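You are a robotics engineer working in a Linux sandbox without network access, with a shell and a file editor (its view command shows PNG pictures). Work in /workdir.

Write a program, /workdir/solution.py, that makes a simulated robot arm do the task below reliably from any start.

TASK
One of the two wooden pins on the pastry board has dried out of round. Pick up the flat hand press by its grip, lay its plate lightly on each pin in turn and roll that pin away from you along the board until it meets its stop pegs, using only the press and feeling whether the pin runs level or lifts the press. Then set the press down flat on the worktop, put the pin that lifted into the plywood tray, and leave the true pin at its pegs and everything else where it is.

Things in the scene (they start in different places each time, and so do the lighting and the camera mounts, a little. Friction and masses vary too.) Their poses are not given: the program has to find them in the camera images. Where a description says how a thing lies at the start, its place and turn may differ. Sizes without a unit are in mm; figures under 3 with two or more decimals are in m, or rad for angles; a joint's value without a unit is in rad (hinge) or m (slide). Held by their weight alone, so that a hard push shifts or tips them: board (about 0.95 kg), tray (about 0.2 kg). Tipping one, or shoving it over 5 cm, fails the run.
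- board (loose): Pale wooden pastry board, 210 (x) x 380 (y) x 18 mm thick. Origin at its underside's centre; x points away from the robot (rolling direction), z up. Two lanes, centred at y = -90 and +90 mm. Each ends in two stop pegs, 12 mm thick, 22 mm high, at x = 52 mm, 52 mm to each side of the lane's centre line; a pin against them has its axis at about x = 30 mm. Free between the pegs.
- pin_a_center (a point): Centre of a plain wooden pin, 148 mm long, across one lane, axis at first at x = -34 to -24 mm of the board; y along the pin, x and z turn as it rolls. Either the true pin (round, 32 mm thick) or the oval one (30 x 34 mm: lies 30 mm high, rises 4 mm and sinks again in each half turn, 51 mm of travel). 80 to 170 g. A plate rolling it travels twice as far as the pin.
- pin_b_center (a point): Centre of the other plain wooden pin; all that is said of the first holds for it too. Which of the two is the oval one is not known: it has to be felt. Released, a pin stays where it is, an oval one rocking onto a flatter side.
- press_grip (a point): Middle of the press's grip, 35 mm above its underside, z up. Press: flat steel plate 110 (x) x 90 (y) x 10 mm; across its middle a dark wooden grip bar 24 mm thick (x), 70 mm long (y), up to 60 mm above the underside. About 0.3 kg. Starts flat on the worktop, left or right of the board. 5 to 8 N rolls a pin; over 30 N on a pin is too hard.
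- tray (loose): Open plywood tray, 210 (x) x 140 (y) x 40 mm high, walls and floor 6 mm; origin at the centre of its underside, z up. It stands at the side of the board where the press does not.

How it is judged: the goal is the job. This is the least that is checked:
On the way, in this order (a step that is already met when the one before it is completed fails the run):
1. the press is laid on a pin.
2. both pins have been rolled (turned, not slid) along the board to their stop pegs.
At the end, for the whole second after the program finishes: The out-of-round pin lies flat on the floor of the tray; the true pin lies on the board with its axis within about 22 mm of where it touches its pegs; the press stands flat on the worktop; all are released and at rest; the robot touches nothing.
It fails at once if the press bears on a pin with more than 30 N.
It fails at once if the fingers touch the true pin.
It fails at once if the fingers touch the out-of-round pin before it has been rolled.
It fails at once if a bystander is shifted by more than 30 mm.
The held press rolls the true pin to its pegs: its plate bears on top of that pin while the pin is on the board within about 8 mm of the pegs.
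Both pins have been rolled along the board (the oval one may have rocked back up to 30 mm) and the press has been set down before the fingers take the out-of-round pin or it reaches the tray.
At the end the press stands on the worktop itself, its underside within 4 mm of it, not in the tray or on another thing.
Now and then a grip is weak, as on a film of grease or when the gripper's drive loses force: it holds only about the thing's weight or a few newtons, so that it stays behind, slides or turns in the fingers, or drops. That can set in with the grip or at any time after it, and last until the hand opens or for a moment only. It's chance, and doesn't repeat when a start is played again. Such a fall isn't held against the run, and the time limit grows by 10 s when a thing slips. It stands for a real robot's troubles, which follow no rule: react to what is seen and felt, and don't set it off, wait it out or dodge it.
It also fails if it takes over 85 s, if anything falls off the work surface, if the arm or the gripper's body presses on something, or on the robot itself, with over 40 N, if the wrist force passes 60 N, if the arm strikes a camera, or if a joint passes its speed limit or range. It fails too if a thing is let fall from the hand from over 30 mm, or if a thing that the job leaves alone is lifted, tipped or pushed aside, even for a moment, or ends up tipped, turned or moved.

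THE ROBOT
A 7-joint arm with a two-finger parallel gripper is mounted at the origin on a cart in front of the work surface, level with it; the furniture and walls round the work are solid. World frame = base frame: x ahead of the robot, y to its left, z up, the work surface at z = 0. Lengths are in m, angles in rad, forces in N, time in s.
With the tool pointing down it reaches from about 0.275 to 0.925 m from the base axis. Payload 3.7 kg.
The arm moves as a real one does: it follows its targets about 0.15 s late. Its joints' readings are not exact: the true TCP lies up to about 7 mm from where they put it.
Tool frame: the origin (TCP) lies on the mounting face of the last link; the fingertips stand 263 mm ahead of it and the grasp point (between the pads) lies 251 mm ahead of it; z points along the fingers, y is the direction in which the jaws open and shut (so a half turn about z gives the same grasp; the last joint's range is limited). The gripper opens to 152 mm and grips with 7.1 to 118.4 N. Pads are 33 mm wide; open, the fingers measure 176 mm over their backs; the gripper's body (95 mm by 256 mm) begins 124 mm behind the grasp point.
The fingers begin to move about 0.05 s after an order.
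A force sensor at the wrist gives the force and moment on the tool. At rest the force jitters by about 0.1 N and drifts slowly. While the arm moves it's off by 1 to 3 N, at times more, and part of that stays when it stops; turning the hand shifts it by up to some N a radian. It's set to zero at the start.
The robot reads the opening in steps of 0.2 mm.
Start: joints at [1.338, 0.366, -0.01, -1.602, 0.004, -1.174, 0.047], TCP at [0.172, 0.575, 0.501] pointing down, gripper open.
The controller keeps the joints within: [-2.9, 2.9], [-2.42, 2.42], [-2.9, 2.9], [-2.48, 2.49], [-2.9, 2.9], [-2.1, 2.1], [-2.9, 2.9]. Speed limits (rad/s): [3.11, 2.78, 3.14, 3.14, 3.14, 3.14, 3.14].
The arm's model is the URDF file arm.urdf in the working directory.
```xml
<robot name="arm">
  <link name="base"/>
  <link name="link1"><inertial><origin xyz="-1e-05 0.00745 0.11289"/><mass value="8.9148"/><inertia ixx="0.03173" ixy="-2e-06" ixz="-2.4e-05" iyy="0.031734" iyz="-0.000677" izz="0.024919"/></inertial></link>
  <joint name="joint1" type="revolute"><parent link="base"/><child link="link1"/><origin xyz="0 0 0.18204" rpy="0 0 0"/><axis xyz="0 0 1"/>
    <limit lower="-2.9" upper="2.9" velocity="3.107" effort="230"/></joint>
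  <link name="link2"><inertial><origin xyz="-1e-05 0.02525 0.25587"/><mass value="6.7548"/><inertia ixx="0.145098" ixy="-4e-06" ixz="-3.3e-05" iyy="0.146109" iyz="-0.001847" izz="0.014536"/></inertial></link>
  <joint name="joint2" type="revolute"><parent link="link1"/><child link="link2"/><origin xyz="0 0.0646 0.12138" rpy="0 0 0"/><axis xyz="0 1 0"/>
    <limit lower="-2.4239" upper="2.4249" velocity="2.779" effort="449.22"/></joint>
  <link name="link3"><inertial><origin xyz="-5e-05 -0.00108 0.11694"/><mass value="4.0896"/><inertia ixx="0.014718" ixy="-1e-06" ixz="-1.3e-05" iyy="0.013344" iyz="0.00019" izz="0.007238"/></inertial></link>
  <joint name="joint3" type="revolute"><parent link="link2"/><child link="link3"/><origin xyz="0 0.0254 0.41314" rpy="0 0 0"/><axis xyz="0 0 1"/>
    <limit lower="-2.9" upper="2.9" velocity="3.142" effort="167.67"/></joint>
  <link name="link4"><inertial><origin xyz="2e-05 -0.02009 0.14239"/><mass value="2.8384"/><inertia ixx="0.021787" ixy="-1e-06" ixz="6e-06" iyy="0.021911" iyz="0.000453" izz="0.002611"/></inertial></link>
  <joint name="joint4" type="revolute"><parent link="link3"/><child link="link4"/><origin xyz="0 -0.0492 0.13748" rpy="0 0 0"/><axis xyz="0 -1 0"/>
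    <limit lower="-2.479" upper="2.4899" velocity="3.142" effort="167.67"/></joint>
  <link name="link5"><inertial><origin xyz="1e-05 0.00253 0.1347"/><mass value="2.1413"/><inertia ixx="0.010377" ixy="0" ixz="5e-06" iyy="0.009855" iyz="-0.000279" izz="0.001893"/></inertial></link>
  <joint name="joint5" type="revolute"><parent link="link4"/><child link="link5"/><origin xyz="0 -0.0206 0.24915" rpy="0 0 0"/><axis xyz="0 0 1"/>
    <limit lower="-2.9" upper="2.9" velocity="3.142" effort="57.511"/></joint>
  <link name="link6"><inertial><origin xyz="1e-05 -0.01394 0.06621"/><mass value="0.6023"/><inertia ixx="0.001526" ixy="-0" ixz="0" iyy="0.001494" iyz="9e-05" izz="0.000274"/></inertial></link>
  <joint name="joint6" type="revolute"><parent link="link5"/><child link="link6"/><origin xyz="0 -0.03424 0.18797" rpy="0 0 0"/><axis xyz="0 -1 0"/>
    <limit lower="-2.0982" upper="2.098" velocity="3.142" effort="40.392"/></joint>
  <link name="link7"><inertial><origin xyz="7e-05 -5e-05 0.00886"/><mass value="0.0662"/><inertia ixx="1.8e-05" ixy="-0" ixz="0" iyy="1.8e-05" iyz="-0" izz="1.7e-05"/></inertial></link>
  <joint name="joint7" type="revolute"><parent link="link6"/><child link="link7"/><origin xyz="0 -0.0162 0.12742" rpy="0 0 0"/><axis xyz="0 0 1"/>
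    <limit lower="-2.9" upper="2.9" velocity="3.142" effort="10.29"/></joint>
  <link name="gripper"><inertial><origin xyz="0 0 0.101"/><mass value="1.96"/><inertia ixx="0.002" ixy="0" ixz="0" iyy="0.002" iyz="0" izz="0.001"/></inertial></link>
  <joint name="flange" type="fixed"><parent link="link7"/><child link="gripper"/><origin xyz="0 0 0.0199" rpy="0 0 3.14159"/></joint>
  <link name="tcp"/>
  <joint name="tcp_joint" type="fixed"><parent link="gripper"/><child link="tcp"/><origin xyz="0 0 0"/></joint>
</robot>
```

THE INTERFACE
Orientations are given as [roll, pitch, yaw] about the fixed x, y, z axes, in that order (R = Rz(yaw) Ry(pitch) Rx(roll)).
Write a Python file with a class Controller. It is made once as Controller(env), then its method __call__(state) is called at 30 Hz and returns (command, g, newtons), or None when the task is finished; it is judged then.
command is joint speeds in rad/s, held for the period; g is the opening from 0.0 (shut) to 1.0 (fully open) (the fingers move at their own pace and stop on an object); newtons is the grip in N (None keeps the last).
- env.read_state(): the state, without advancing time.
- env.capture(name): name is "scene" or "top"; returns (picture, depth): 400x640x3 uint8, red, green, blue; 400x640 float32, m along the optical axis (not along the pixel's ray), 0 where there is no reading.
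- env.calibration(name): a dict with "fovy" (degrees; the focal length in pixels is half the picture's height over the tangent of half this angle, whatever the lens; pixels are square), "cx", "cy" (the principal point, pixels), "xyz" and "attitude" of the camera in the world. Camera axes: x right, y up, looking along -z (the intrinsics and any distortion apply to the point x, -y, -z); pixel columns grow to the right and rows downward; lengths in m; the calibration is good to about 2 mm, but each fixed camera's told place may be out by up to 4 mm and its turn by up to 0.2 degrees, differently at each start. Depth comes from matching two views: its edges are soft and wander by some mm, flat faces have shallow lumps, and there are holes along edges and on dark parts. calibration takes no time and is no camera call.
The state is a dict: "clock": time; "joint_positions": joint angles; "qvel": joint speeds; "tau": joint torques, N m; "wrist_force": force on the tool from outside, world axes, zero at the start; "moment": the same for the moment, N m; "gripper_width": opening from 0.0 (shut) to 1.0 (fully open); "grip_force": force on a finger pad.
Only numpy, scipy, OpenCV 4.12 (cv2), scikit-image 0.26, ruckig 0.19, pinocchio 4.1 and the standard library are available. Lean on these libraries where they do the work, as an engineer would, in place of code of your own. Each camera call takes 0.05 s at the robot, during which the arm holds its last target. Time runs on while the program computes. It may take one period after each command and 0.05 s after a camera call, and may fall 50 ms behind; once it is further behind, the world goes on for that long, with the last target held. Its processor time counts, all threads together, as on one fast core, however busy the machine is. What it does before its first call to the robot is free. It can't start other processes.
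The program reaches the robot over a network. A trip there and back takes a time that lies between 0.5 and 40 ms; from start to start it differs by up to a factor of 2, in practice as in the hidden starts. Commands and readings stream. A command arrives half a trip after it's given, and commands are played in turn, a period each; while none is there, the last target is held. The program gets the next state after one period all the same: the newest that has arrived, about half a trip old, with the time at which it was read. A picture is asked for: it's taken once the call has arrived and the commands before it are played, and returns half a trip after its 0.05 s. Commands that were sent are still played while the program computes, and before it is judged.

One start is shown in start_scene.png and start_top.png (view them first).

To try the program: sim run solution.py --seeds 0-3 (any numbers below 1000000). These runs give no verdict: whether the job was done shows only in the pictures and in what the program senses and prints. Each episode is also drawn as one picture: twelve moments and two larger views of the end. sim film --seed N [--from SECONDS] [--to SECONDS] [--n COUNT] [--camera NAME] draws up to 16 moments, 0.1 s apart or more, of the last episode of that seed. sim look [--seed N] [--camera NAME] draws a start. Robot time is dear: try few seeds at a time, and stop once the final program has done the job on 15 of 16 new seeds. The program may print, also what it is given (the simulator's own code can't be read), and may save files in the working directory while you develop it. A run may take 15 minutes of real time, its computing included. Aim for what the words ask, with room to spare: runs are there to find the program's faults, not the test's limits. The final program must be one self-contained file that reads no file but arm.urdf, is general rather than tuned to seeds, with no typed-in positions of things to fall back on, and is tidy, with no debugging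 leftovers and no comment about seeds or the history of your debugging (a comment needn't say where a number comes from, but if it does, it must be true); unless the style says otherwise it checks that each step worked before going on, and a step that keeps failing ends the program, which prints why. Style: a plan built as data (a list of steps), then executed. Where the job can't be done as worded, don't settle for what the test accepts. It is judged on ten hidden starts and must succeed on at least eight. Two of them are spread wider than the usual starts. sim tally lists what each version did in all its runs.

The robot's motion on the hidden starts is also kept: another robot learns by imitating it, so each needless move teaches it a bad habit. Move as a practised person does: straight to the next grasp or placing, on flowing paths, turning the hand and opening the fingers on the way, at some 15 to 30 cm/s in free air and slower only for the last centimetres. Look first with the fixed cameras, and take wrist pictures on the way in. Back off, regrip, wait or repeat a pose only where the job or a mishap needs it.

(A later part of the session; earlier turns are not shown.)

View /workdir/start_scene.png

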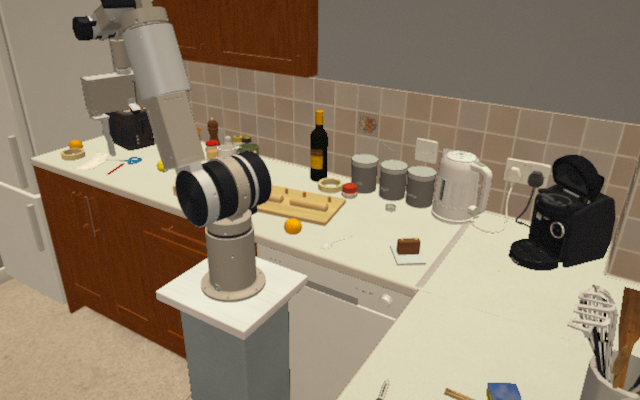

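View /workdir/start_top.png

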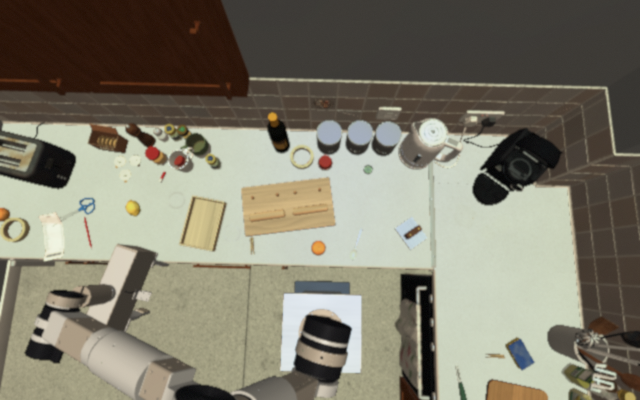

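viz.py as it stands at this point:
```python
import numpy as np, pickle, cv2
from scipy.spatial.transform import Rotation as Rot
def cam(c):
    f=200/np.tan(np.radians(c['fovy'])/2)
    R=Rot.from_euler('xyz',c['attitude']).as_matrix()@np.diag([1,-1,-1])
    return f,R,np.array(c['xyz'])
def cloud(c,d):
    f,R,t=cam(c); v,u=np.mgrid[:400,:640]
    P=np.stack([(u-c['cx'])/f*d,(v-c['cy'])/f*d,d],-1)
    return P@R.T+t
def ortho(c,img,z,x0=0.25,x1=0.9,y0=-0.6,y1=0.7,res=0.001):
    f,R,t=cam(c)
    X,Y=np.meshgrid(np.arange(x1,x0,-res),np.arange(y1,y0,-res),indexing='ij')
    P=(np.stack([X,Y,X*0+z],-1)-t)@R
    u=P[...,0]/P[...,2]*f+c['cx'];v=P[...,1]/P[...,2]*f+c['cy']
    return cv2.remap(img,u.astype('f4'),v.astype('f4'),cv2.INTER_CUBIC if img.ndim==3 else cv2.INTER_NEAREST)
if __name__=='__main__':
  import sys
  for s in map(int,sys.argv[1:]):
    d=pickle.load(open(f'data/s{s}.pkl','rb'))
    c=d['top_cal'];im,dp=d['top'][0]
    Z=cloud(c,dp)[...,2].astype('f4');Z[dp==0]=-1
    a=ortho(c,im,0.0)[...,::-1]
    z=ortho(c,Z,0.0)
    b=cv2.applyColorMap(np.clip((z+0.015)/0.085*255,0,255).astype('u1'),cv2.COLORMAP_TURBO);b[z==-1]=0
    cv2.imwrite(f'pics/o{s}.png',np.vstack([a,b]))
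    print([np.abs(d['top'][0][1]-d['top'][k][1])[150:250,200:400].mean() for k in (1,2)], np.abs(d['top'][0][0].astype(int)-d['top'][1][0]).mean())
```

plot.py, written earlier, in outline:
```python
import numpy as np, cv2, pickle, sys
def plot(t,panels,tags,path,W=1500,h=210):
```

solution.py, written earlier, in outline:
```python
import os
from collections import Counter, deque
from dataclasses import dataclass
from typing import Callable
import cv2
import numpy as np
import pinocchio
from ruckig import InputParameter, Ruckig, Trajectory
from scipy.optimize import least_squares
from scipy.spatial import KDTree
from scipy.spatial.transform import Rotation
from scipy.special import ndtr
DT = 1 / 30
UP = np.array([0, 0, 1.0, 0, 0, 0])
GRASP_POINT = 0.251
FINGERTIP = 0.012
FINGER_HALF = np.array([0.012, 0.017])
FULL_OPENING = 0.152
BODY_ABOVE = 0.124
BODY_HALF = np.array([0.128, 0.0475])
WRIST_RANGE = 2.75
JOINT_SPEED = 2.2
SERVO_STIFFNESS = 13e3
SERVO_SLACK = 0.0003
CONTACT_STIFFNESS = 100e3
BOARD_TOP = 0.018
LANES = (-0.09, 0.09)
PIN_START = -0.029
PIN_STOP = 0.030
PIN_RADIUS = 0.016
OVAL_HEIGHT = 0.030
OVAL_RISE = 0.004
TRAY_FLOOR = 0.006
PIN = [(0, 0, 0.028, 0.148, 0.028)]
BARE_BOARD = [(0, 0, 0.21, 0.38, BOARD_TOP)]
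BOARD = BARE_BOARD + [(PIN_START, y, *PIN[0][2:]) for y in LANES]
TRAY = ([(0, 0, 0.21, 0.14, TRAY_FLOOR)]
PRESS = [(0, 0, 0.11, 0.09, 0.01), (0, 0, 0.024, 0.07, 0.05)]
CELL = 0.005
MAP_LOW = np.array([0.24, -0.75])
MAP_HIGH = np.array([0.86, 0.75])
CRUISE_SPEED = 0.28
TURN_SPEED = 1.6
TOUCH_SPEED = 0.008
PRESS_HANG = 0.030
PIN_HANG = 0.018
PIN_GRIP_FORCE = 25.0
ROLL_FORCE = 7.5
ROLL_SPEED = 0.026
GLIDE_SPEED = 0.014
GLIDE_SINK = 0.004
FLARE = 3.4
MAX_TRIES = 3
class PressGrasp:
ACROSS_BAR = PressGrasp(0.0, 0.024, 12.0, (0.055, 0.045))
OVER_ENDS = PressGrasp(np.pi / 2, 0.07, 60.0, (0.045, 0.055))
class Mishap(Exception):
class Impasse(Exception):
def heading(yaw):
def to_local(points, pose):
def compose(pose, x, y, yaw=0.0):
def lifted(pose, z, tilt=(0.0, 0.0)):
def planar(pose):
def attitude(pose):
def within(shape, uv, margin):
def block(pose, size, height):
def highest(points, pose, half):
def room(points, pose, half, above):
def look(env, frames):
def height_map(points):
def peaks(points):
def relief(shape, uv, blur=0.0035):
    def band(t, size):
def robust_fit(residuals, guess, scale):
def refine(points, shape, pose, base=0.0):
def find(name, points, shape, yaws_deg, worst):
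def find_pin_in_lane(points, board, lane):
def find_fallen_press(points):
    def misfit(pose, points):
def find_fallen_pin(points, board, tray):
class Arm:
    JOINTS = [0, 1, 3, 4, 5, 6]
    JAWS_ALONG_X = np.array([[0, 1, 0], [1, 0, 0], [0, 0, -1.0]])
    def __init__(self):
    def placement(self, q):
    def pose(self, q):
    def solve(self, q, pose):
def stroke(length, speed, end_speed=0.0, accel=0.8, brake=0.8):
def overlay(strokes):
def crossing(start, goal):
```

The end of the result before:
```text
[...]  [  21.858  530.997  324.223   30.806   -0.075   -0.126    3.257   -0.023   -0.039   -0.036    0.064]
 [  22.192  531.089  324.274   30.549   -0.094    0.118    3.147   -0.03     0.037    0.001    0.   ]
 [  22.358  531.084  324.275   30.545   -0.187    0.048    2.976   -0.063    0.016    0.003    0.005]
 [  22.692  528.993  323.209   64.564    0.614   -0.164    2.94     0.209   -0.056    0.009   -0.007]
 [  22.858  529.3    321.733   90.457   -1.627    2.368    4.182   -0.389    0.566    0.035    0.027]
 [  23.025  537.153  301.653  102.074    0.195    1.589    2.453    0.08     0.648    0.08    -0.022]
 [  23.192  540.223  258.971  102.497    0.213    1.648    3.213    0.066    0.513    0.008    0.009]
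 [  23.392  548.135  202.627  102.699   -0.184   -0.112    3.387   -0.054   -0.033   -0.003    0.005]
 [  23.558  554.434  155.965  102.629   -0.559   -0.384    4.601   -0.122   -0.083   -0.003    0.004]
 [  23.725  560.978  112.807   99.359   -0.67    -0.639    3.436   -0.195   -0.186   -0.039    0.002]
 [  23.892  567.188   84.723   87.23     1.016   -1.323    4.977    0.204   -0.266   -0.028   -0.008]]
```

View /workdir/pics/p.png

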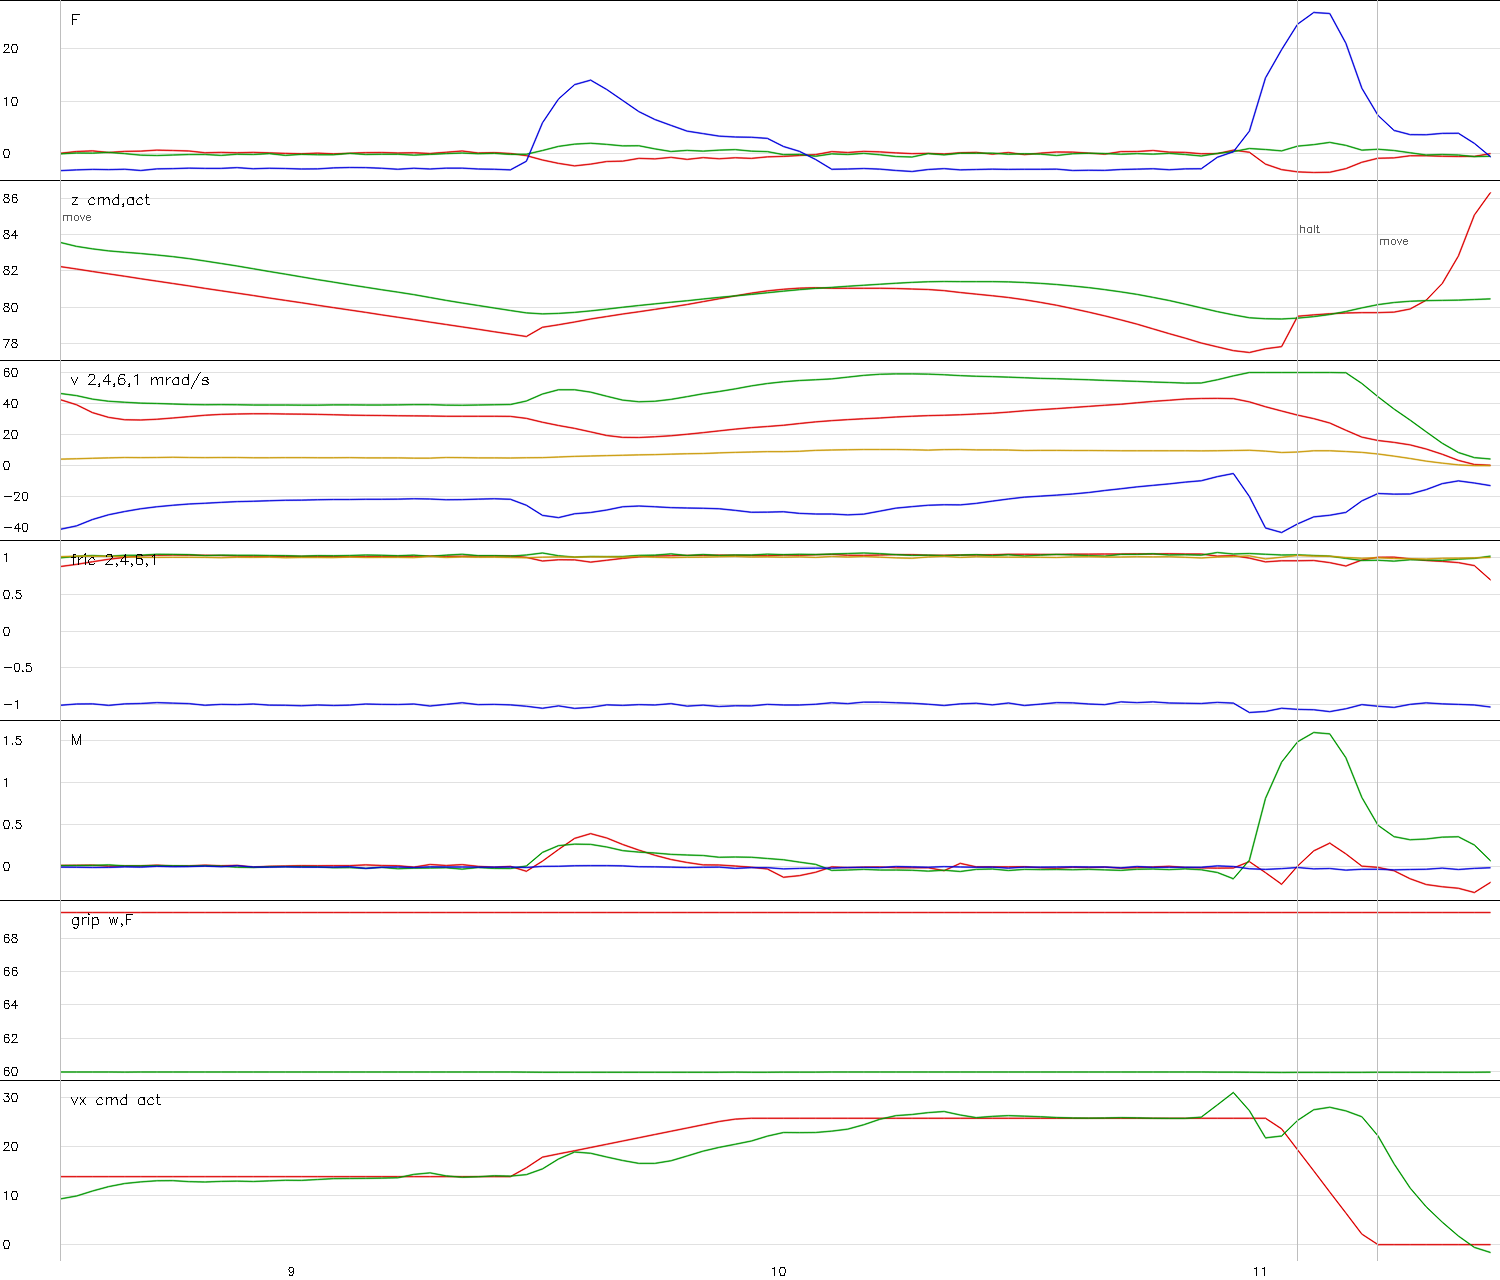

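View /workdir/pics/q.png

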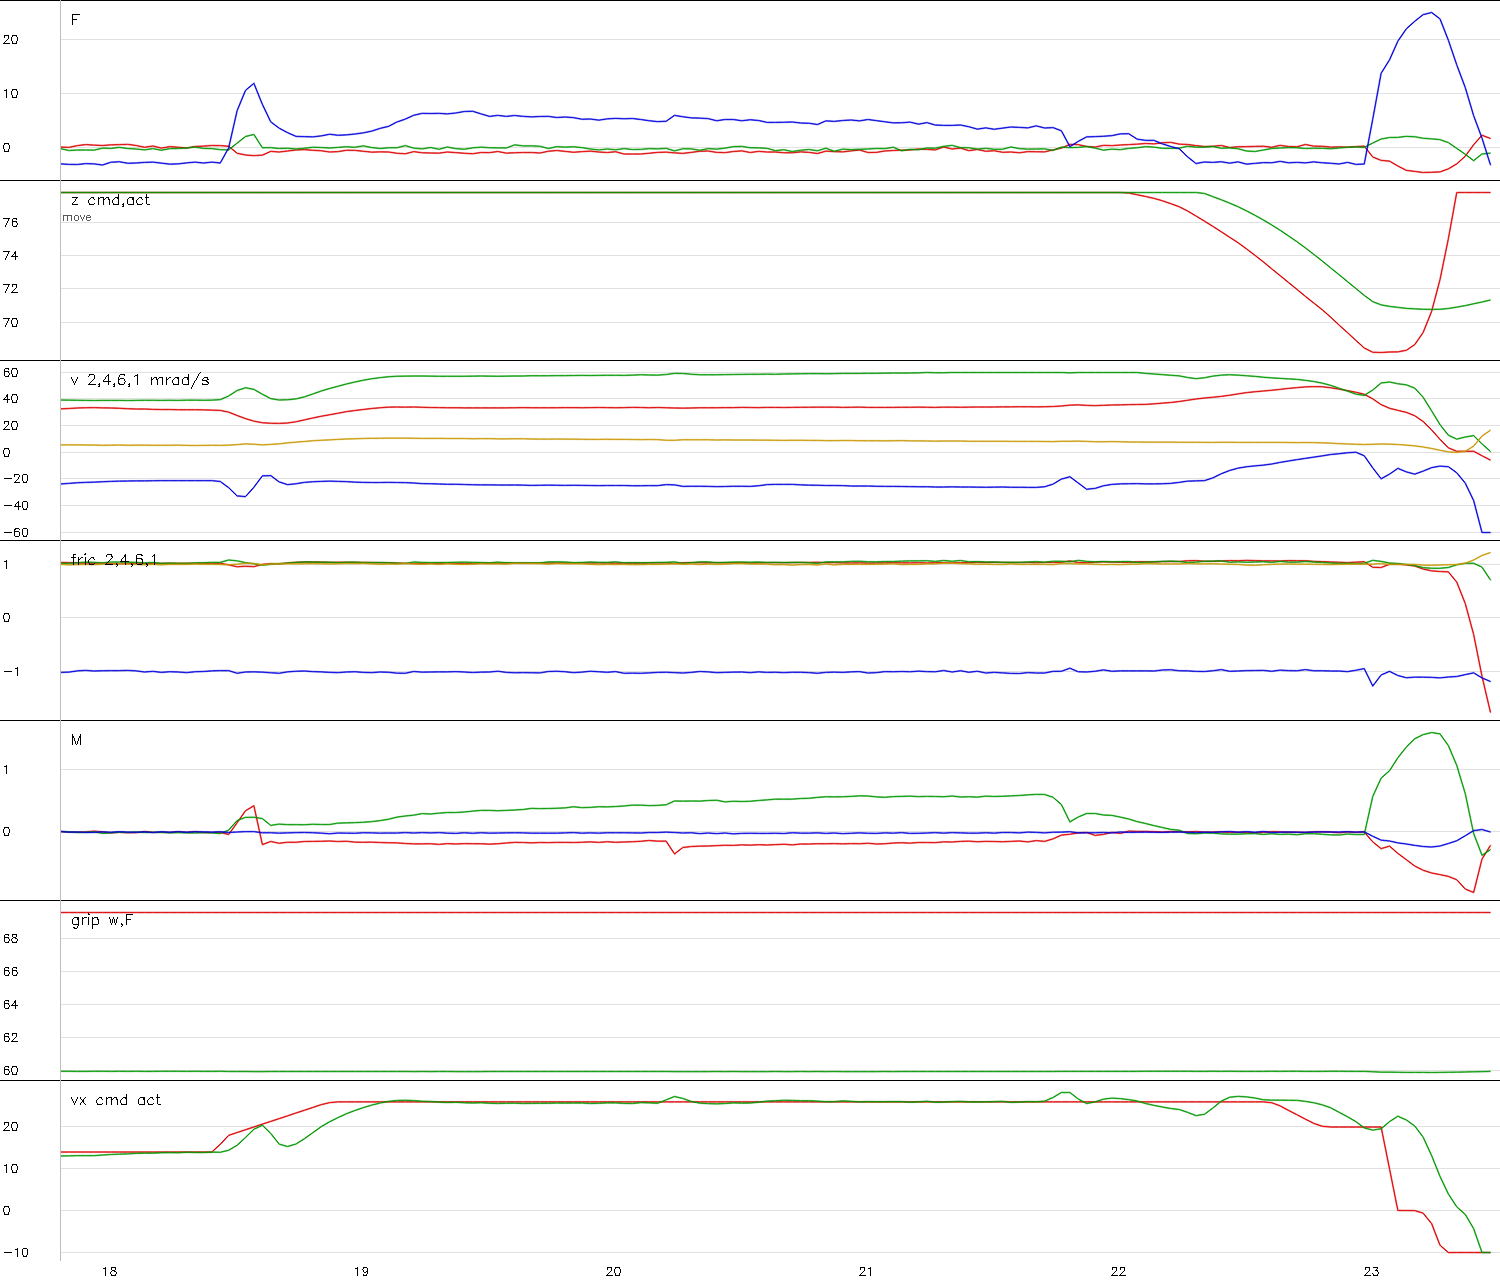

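```bash
cd /workdir; sim film --seed 5 --from 18.2 --to 23.2 --n 4 ; python3 - <<'E'
import pickle,cv2,numpy as np
from solution import *
import viz
S=pickle.load(open('data/shots_1378.pkl','rb'));print(len(S))
class E:
    def __init__(s,i):s.i=i
    def calibration(s,n):return S[0][1]
    def capture(s,n):s.i+=1;return S[s.i-1][2]
b=np.array([ 0.495,-0.073,-0.085]);ims=[]
for i,n in((0,2),(2,2),(4,1),(5,2)):
    P=look(E(i),n);print([find_pin_in_lane(P,b,l) for l in LANES])
    ims.append(viz.ortho(S[i][1],S[i][2][0],.03,.3,.7,-.45,.2)[...,::-1])
cv2.imwrite('pics/a.png',np.vstack([np.hstack(ims[:2]),np.hstack(ims[2:])]))
from plot import *
np.set_printoptions(suppress=True,precision=3,linewidth=200)
for a,b in((9.4,10.2),(18.4,19.0)):
    L=load('data/log_1378.pkl',a,b);print(np.c_[L['clock'],L['x']*1e3,L['p'][:,2]*1e3,L['wrist_force']+[0,0,3],L['moment'],(L['joint_positions']-L['qc'])[:,[0,2,4,6]]*1e3])
E
```

View /workdir/pics/a.png

```text
picture: /workdir/pics/part_0_5.png
7
[array([-0.03018943, -0.0864948 , -0.04802761]), array([-0.03181625,  0.08785195, -0.00981202])]
[array([-0.02926829, -0.08658735, -0.03178621]), array([-0.03123906,  0.08817696, -0.03049827])]
[None, array([ 0.0325757 ,  0.08574394, -0.0220521 ])]
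[array([-0.04180655, -0.08706366, -0.04659005]), array([ 0.0337512 ,  0.08950387, -0.02836704])]
[[   9.417  430.451 -158.74    79.974   78.664    0.242    0.106    0.076   -0.008   -0.021   -0.006   -0.988   -0.003   -1.264   -0.743]
 [   9.45   430.922 -158.754   79.836   78.53     0.074   -0.078   -0.049    0.003   -0.023   -0.004   -0.987   -0.002   -1.154   -0.737]
 [   9.483  431.388 -158.772   79.704   78.397   -0.317   -0.057    1.604   -0.055    0.008   -0.011   -0.98    -0.003   -1.072   -0.725]
 [   9.517  431.88  -158.828   79.651   78.91    -1.157    0.65     8.965    0.065    0.17     0.002   -1.054   -0.016   -1.018   -0.877]
 [   9.55   432.424 -158.885   79.676   79.047   -1.793    1.438   13.494    0.204    0.25     0.004   -1.129   -0.017   -0.964   -1.044]
 [   9.583  433.05  -158.945   79.734   79.203   -2.281    1.876   16.232    0.336    0.268    0.011   -1.192   -0.012   -0.874   -1.198]
 [   9.617  433.69  -159.006   79.814   79.366   -1.937    2.028   17.089    0.393    0.265    0.011   -1.258   -0.011   -0.781   -1.34 ]
 [   9.65   434.299 -159.058   79.914   79.504   -1.443    1.833   15.304    0.341    0.234    0.012   -1.32    -0.006   -0.721   -1.446]
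 [   9.683  434.888 -159.109   80.019   79.641   -1.384    1.547   13.193    0.263    0.19     0.009   -1.386   -0.006   -0.679   -1.528]
 [   9.717  435.449 -159.154   80.114   79.769   -0.854    1.561   11.083    0.197    0.173   -0.002   -1.45    -0.004   -0.669   -1.59 ]
 [   9.75   435.999 -159.199   80.201   79.897   -0.938    0.963    9.563    0.135    0.162   -0.003   -1.516   -0.011   -0.666   -1.64 ]
 [   9.783  436.559 -159.239   80.29    80.033   -0.656    0.467    8.462    0.085    0.145   -0.006   -1.585   -0.006   -0.67    -1.691]
 [   9.817  437.145 -159.288   80.379   80.171   -1.048    0.671    7.351    0.049    0.138   -0.011   -1.652   -0.01    -0.68    -1.734]
 [   9.85   437.771 -159.34    80.47    80.327   -0.703    0.533    6.886    0.02     0.133   -0.007   -1.719   -0.008   -0.684   -1.784]
 [   9.883  438.424 -159.401   80.561   80.487   -0.928    0.719    6.394    0.02     0.112   -0.006   -1.787   -0.014   -0.691   -1.838]
 [   9.917  439.101 -159.455   80.643   80.646   -0.718    0.816    6.241    0.008    0.115   -0.022   -1.848   -0.008   -0.699   -1.888]
 [   9.95   439.797 -159.514   80.73    80.796   -0.844    0.533    6.179   -0.008    0.112   -0.012   -1.904   -0.009   -0.707   -1.924]
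 [   9.983  440.517 -159.574   80.817   80.924   -0.565    0.45     5.959   -0.029    0.097   -0.013   -1.951   -0.009   -0.712   -1.954]
 [  10.017  441.28  -159.648   80.91    81.011   -0.46    -0.126    4.418   -0.127    0.081   -0.028   -1.989   -0.012   -0.731   -1.947]
 [  10.05   442.049 -159.717   80.991   81.078   -0.309   -0.077    3.478   -0.108    0.053   -0.021   -2.031   -0.006   -0.735   -1.971]
 [  10.083  442.811 -159.773   81.061   81.097   -0.123   -0.439    1.945   -0.068    0.027   -0.018   -2.049   -0.005   -0.738   -1.981]
 [  10.117  443.582 -159.824   81.119   81.068    0.442    0.003    0.085   -0.003   -0.045   -0.019   -2.053   -0.001   -0.742   -2.008]
 [  10.15   444.362 -159.878   81.175   81.067    0.271   -0.112    0.112   -0.012   -0.041   -0.01    -2.051    0.002   -0.755   -2.007]
 [  10.183  445.161 -159.935   81.231   81.069    0.497    0.104    0.219   -0.007   -0.033   -0.009   -2.042    0.004   -0.771   -1.994]]
[[  18.417  430.052 -157.655   79.95    78.664    0.367   -0.199    0.285   -0.012   -0.017   -0.006   -1.014    0.      -0.496   -0.766]
 [  18.45   430.514 -157.692   79.818   78.53     0.356   -0.389    0.136   -0.01    -0.028   -0.      -1.012   -0.      -0.495   -0.759]
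 [  18.483  430.98  -157.738   79.699   78.799    0.231   -0.449    2.921   -0.044    0.026   -0.013   -1.087   -0.011   -0.452   -0.881]
 [  18.517  431.472 -157.793   79.658   78.917   -1.06     0.806    9.831    0.145    0.18    -0.003   -1.164   -0.01    -0.46    -1.026]
 [  18.55   432.018 -157.849   79.689   79.049   -1.399    2.046   13.602    0.338    0.232    0.001   -1.232   -0.003   -0.461   -1.192]
 [  18.583  432.633 -157.918   79.757   79.188   -1.495    2.403   14.88     0.418    0.233    0.002   -1.288   -0.      -0.461   -1.332]
 [  18.617  433.311 -158.066   79.827   79.238   -1.408   -0.044   10.999   -0.207    0.211   -0.015   -1.397   -0.043   -0.521   -1.406]
 [  18.65   433.989 -158.149   79.866   79.255   -0.718   -0.03     7.758   -0.156    0.104   -0.015   -1.494   -0.019   -0.51    -1.452]
 [  18.683  434.537 -158.213   79.884   79.273   -0.831   -0.189    6.591   -0.186    0.123   -0.022   -1.6     -0.022   -0.517   -1.528]
 [  18.717  435.044 -158.249   79.906   79.288   -0.636   -0.136    5.761   -0.169    0.115   -0.018   -1.69    -0.018   -0.523   -1.589]
 [  18.75   435.555 -158.276   79.919   79.294   -0.45    -0.273    5.076   -0.168    0.115   -0.014   -1.763   -0.017   -0.536   -1.653]
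 [  18.783  436.101 -158.307   79.925   79.302   -0.381   -0.129    5.026   -0.157    0.113   -0.013   -1.829   -0.016   -0.549   -1.712]
 [  18.817  436.695 -158.344   79.924   79.301   -0.5      0.045    4.976   -0.155    0.121   -0.017   -1.884   -0.019   -0.562   -1.767]
 [  18.85   437.338 -158.382   79.921   79.297   -0.606   -0.       5.147   -0.153    0.118   -0.022   -1.93    -0.013   -0.578   -1.821]
 [  18.883  438.03  -158.437   79.92    79.292   -0.827   -0.08     5.447   -0.149    0.118   -0.031   -1.981   -0.019   -0.586   -1.875]
 [  18.917  438.751 -158.489   79.916   79.267   -0.755    0.031    5.27    -0.157    0.139   -0.019   -2.017   -0.019   -0.6     -1.917]
 [  18.95   439.507 -158.549   79.91    79.236   -0.502    0.149    5.341   -0.153    0.143   -0.023   -2.046   -0.019   -0.617   -1.948]
 [  18.983  440.29  -158.609   79.901   79.201   -0.522    0.042    5.512   -0.167    0.147   -0.024   -2.06    -0.017   -0.633   -1.977]]
```

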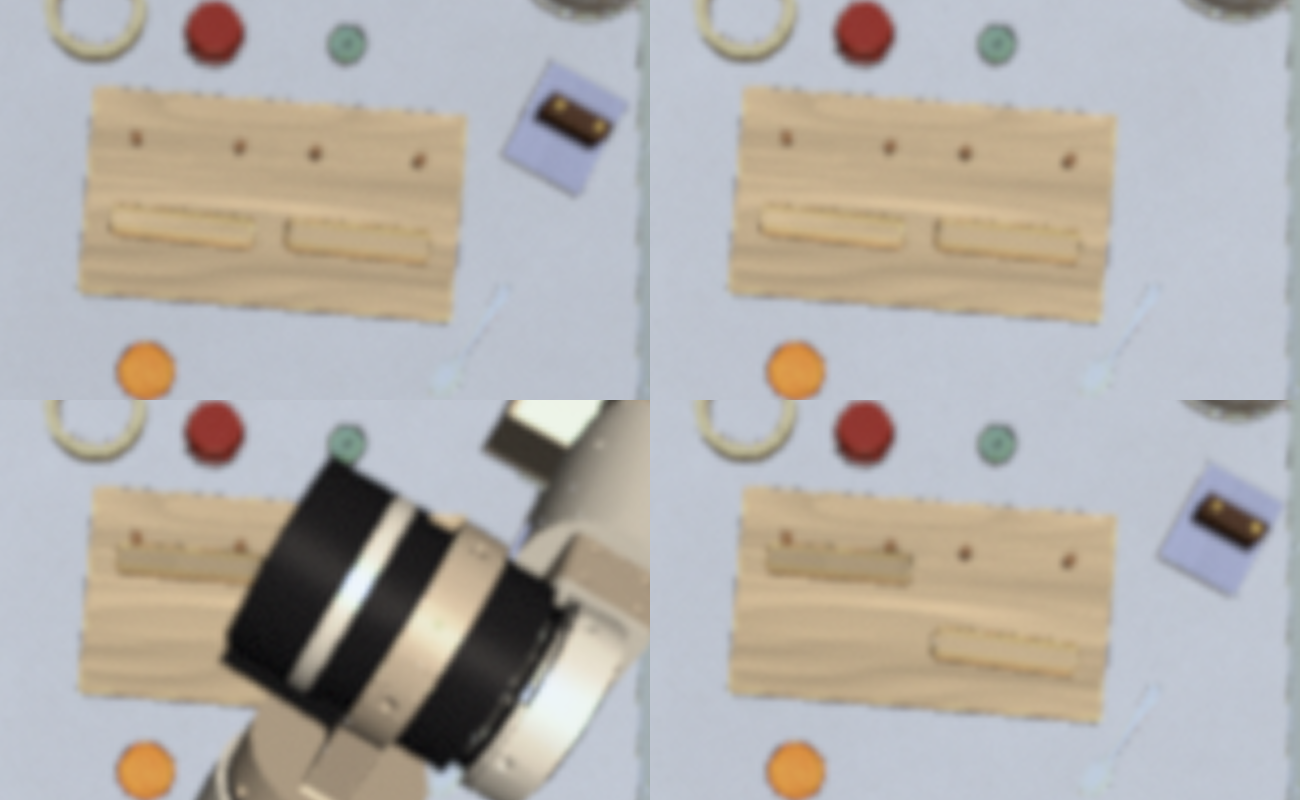

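```bash
cd /workdir; cat > fr.py <<'E'
from plot import *
from scipy import ndimage as ni
def rolls(k):
    L=load(f'data/log_{k}.pkl');F=L['wrist_force'];v=np.gradient(L['x'],axis=0)*30
    m=(F[:,2]>-1.5)&(L['x'][:,2]>.06)&(L['x'][:,2]<.092)&(v[:,0]>.003)&(np.hypot(v[:,0],v[:,1])<.04)
    lab,n=ni.label(ni.binary_closing(m,np.ones(5)))
    for s, in ni.find_objects(lab):
        if s.stop-s.start<15:continue
        a,b=s.start,s.stop+4;W=np.c_[F,L['moment']];W=W[a:b]-W[a-11:a-3].mean(0)
        d=L['x'][s.stop-3,:2]-L['x'][a,:2];d/=np.linalg.norm(d);n_=np.array([-d[1],d[0]])
        N=np.maximum(W[:,2],2)
        yield dict(t=L['clock'][a:b],s=(L['x'][a:b,:2]-L['x'][a,:2])@d*1e3,z=L['x'][a:b,2]*1e3,N=W[:,2],drag=-W[:,:2]@d/N,lat=W[:,:2]@n_/N,pitch=W[:,3:5]@n_/N,roll=W[:,3:5]@d/N,y=(L['x'][a:b,:2]-L['x'][a,:2])@n_*1e3)
if __name__=='__main__':
    R=[(k,r) for k in sys.argv[1:] for r in rolls(k)]
    cat=lambda f:np.concatenate([f(r) for k,r in R]);tags=np.concatenate([[f'{k}@{r["t"][0]:.0f}']*len(r['t']) for k,r in R]);t=np.arange(len(tags))/30
    plot(t,[('N',cat(lambda r:r['N'])),('z',cat(lambda r:(r['z']-r['z'][0]).clip(-3,5))),('drag,lat',cat(lambda r:np.c_[r['drag'],r['lat']].clip(-.4,.4))),('pitch,roll lever',cat(lambda r:np.c_[r['pitch'],r['roll']].clip(-.13,.13))),('y',cat(lambda r:r['y']))],tags,'pics/p.png',W=1900,h=250)
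E
python3 fr.py 1378 3780 9115 1293
```

View /workdir/pics/p.png

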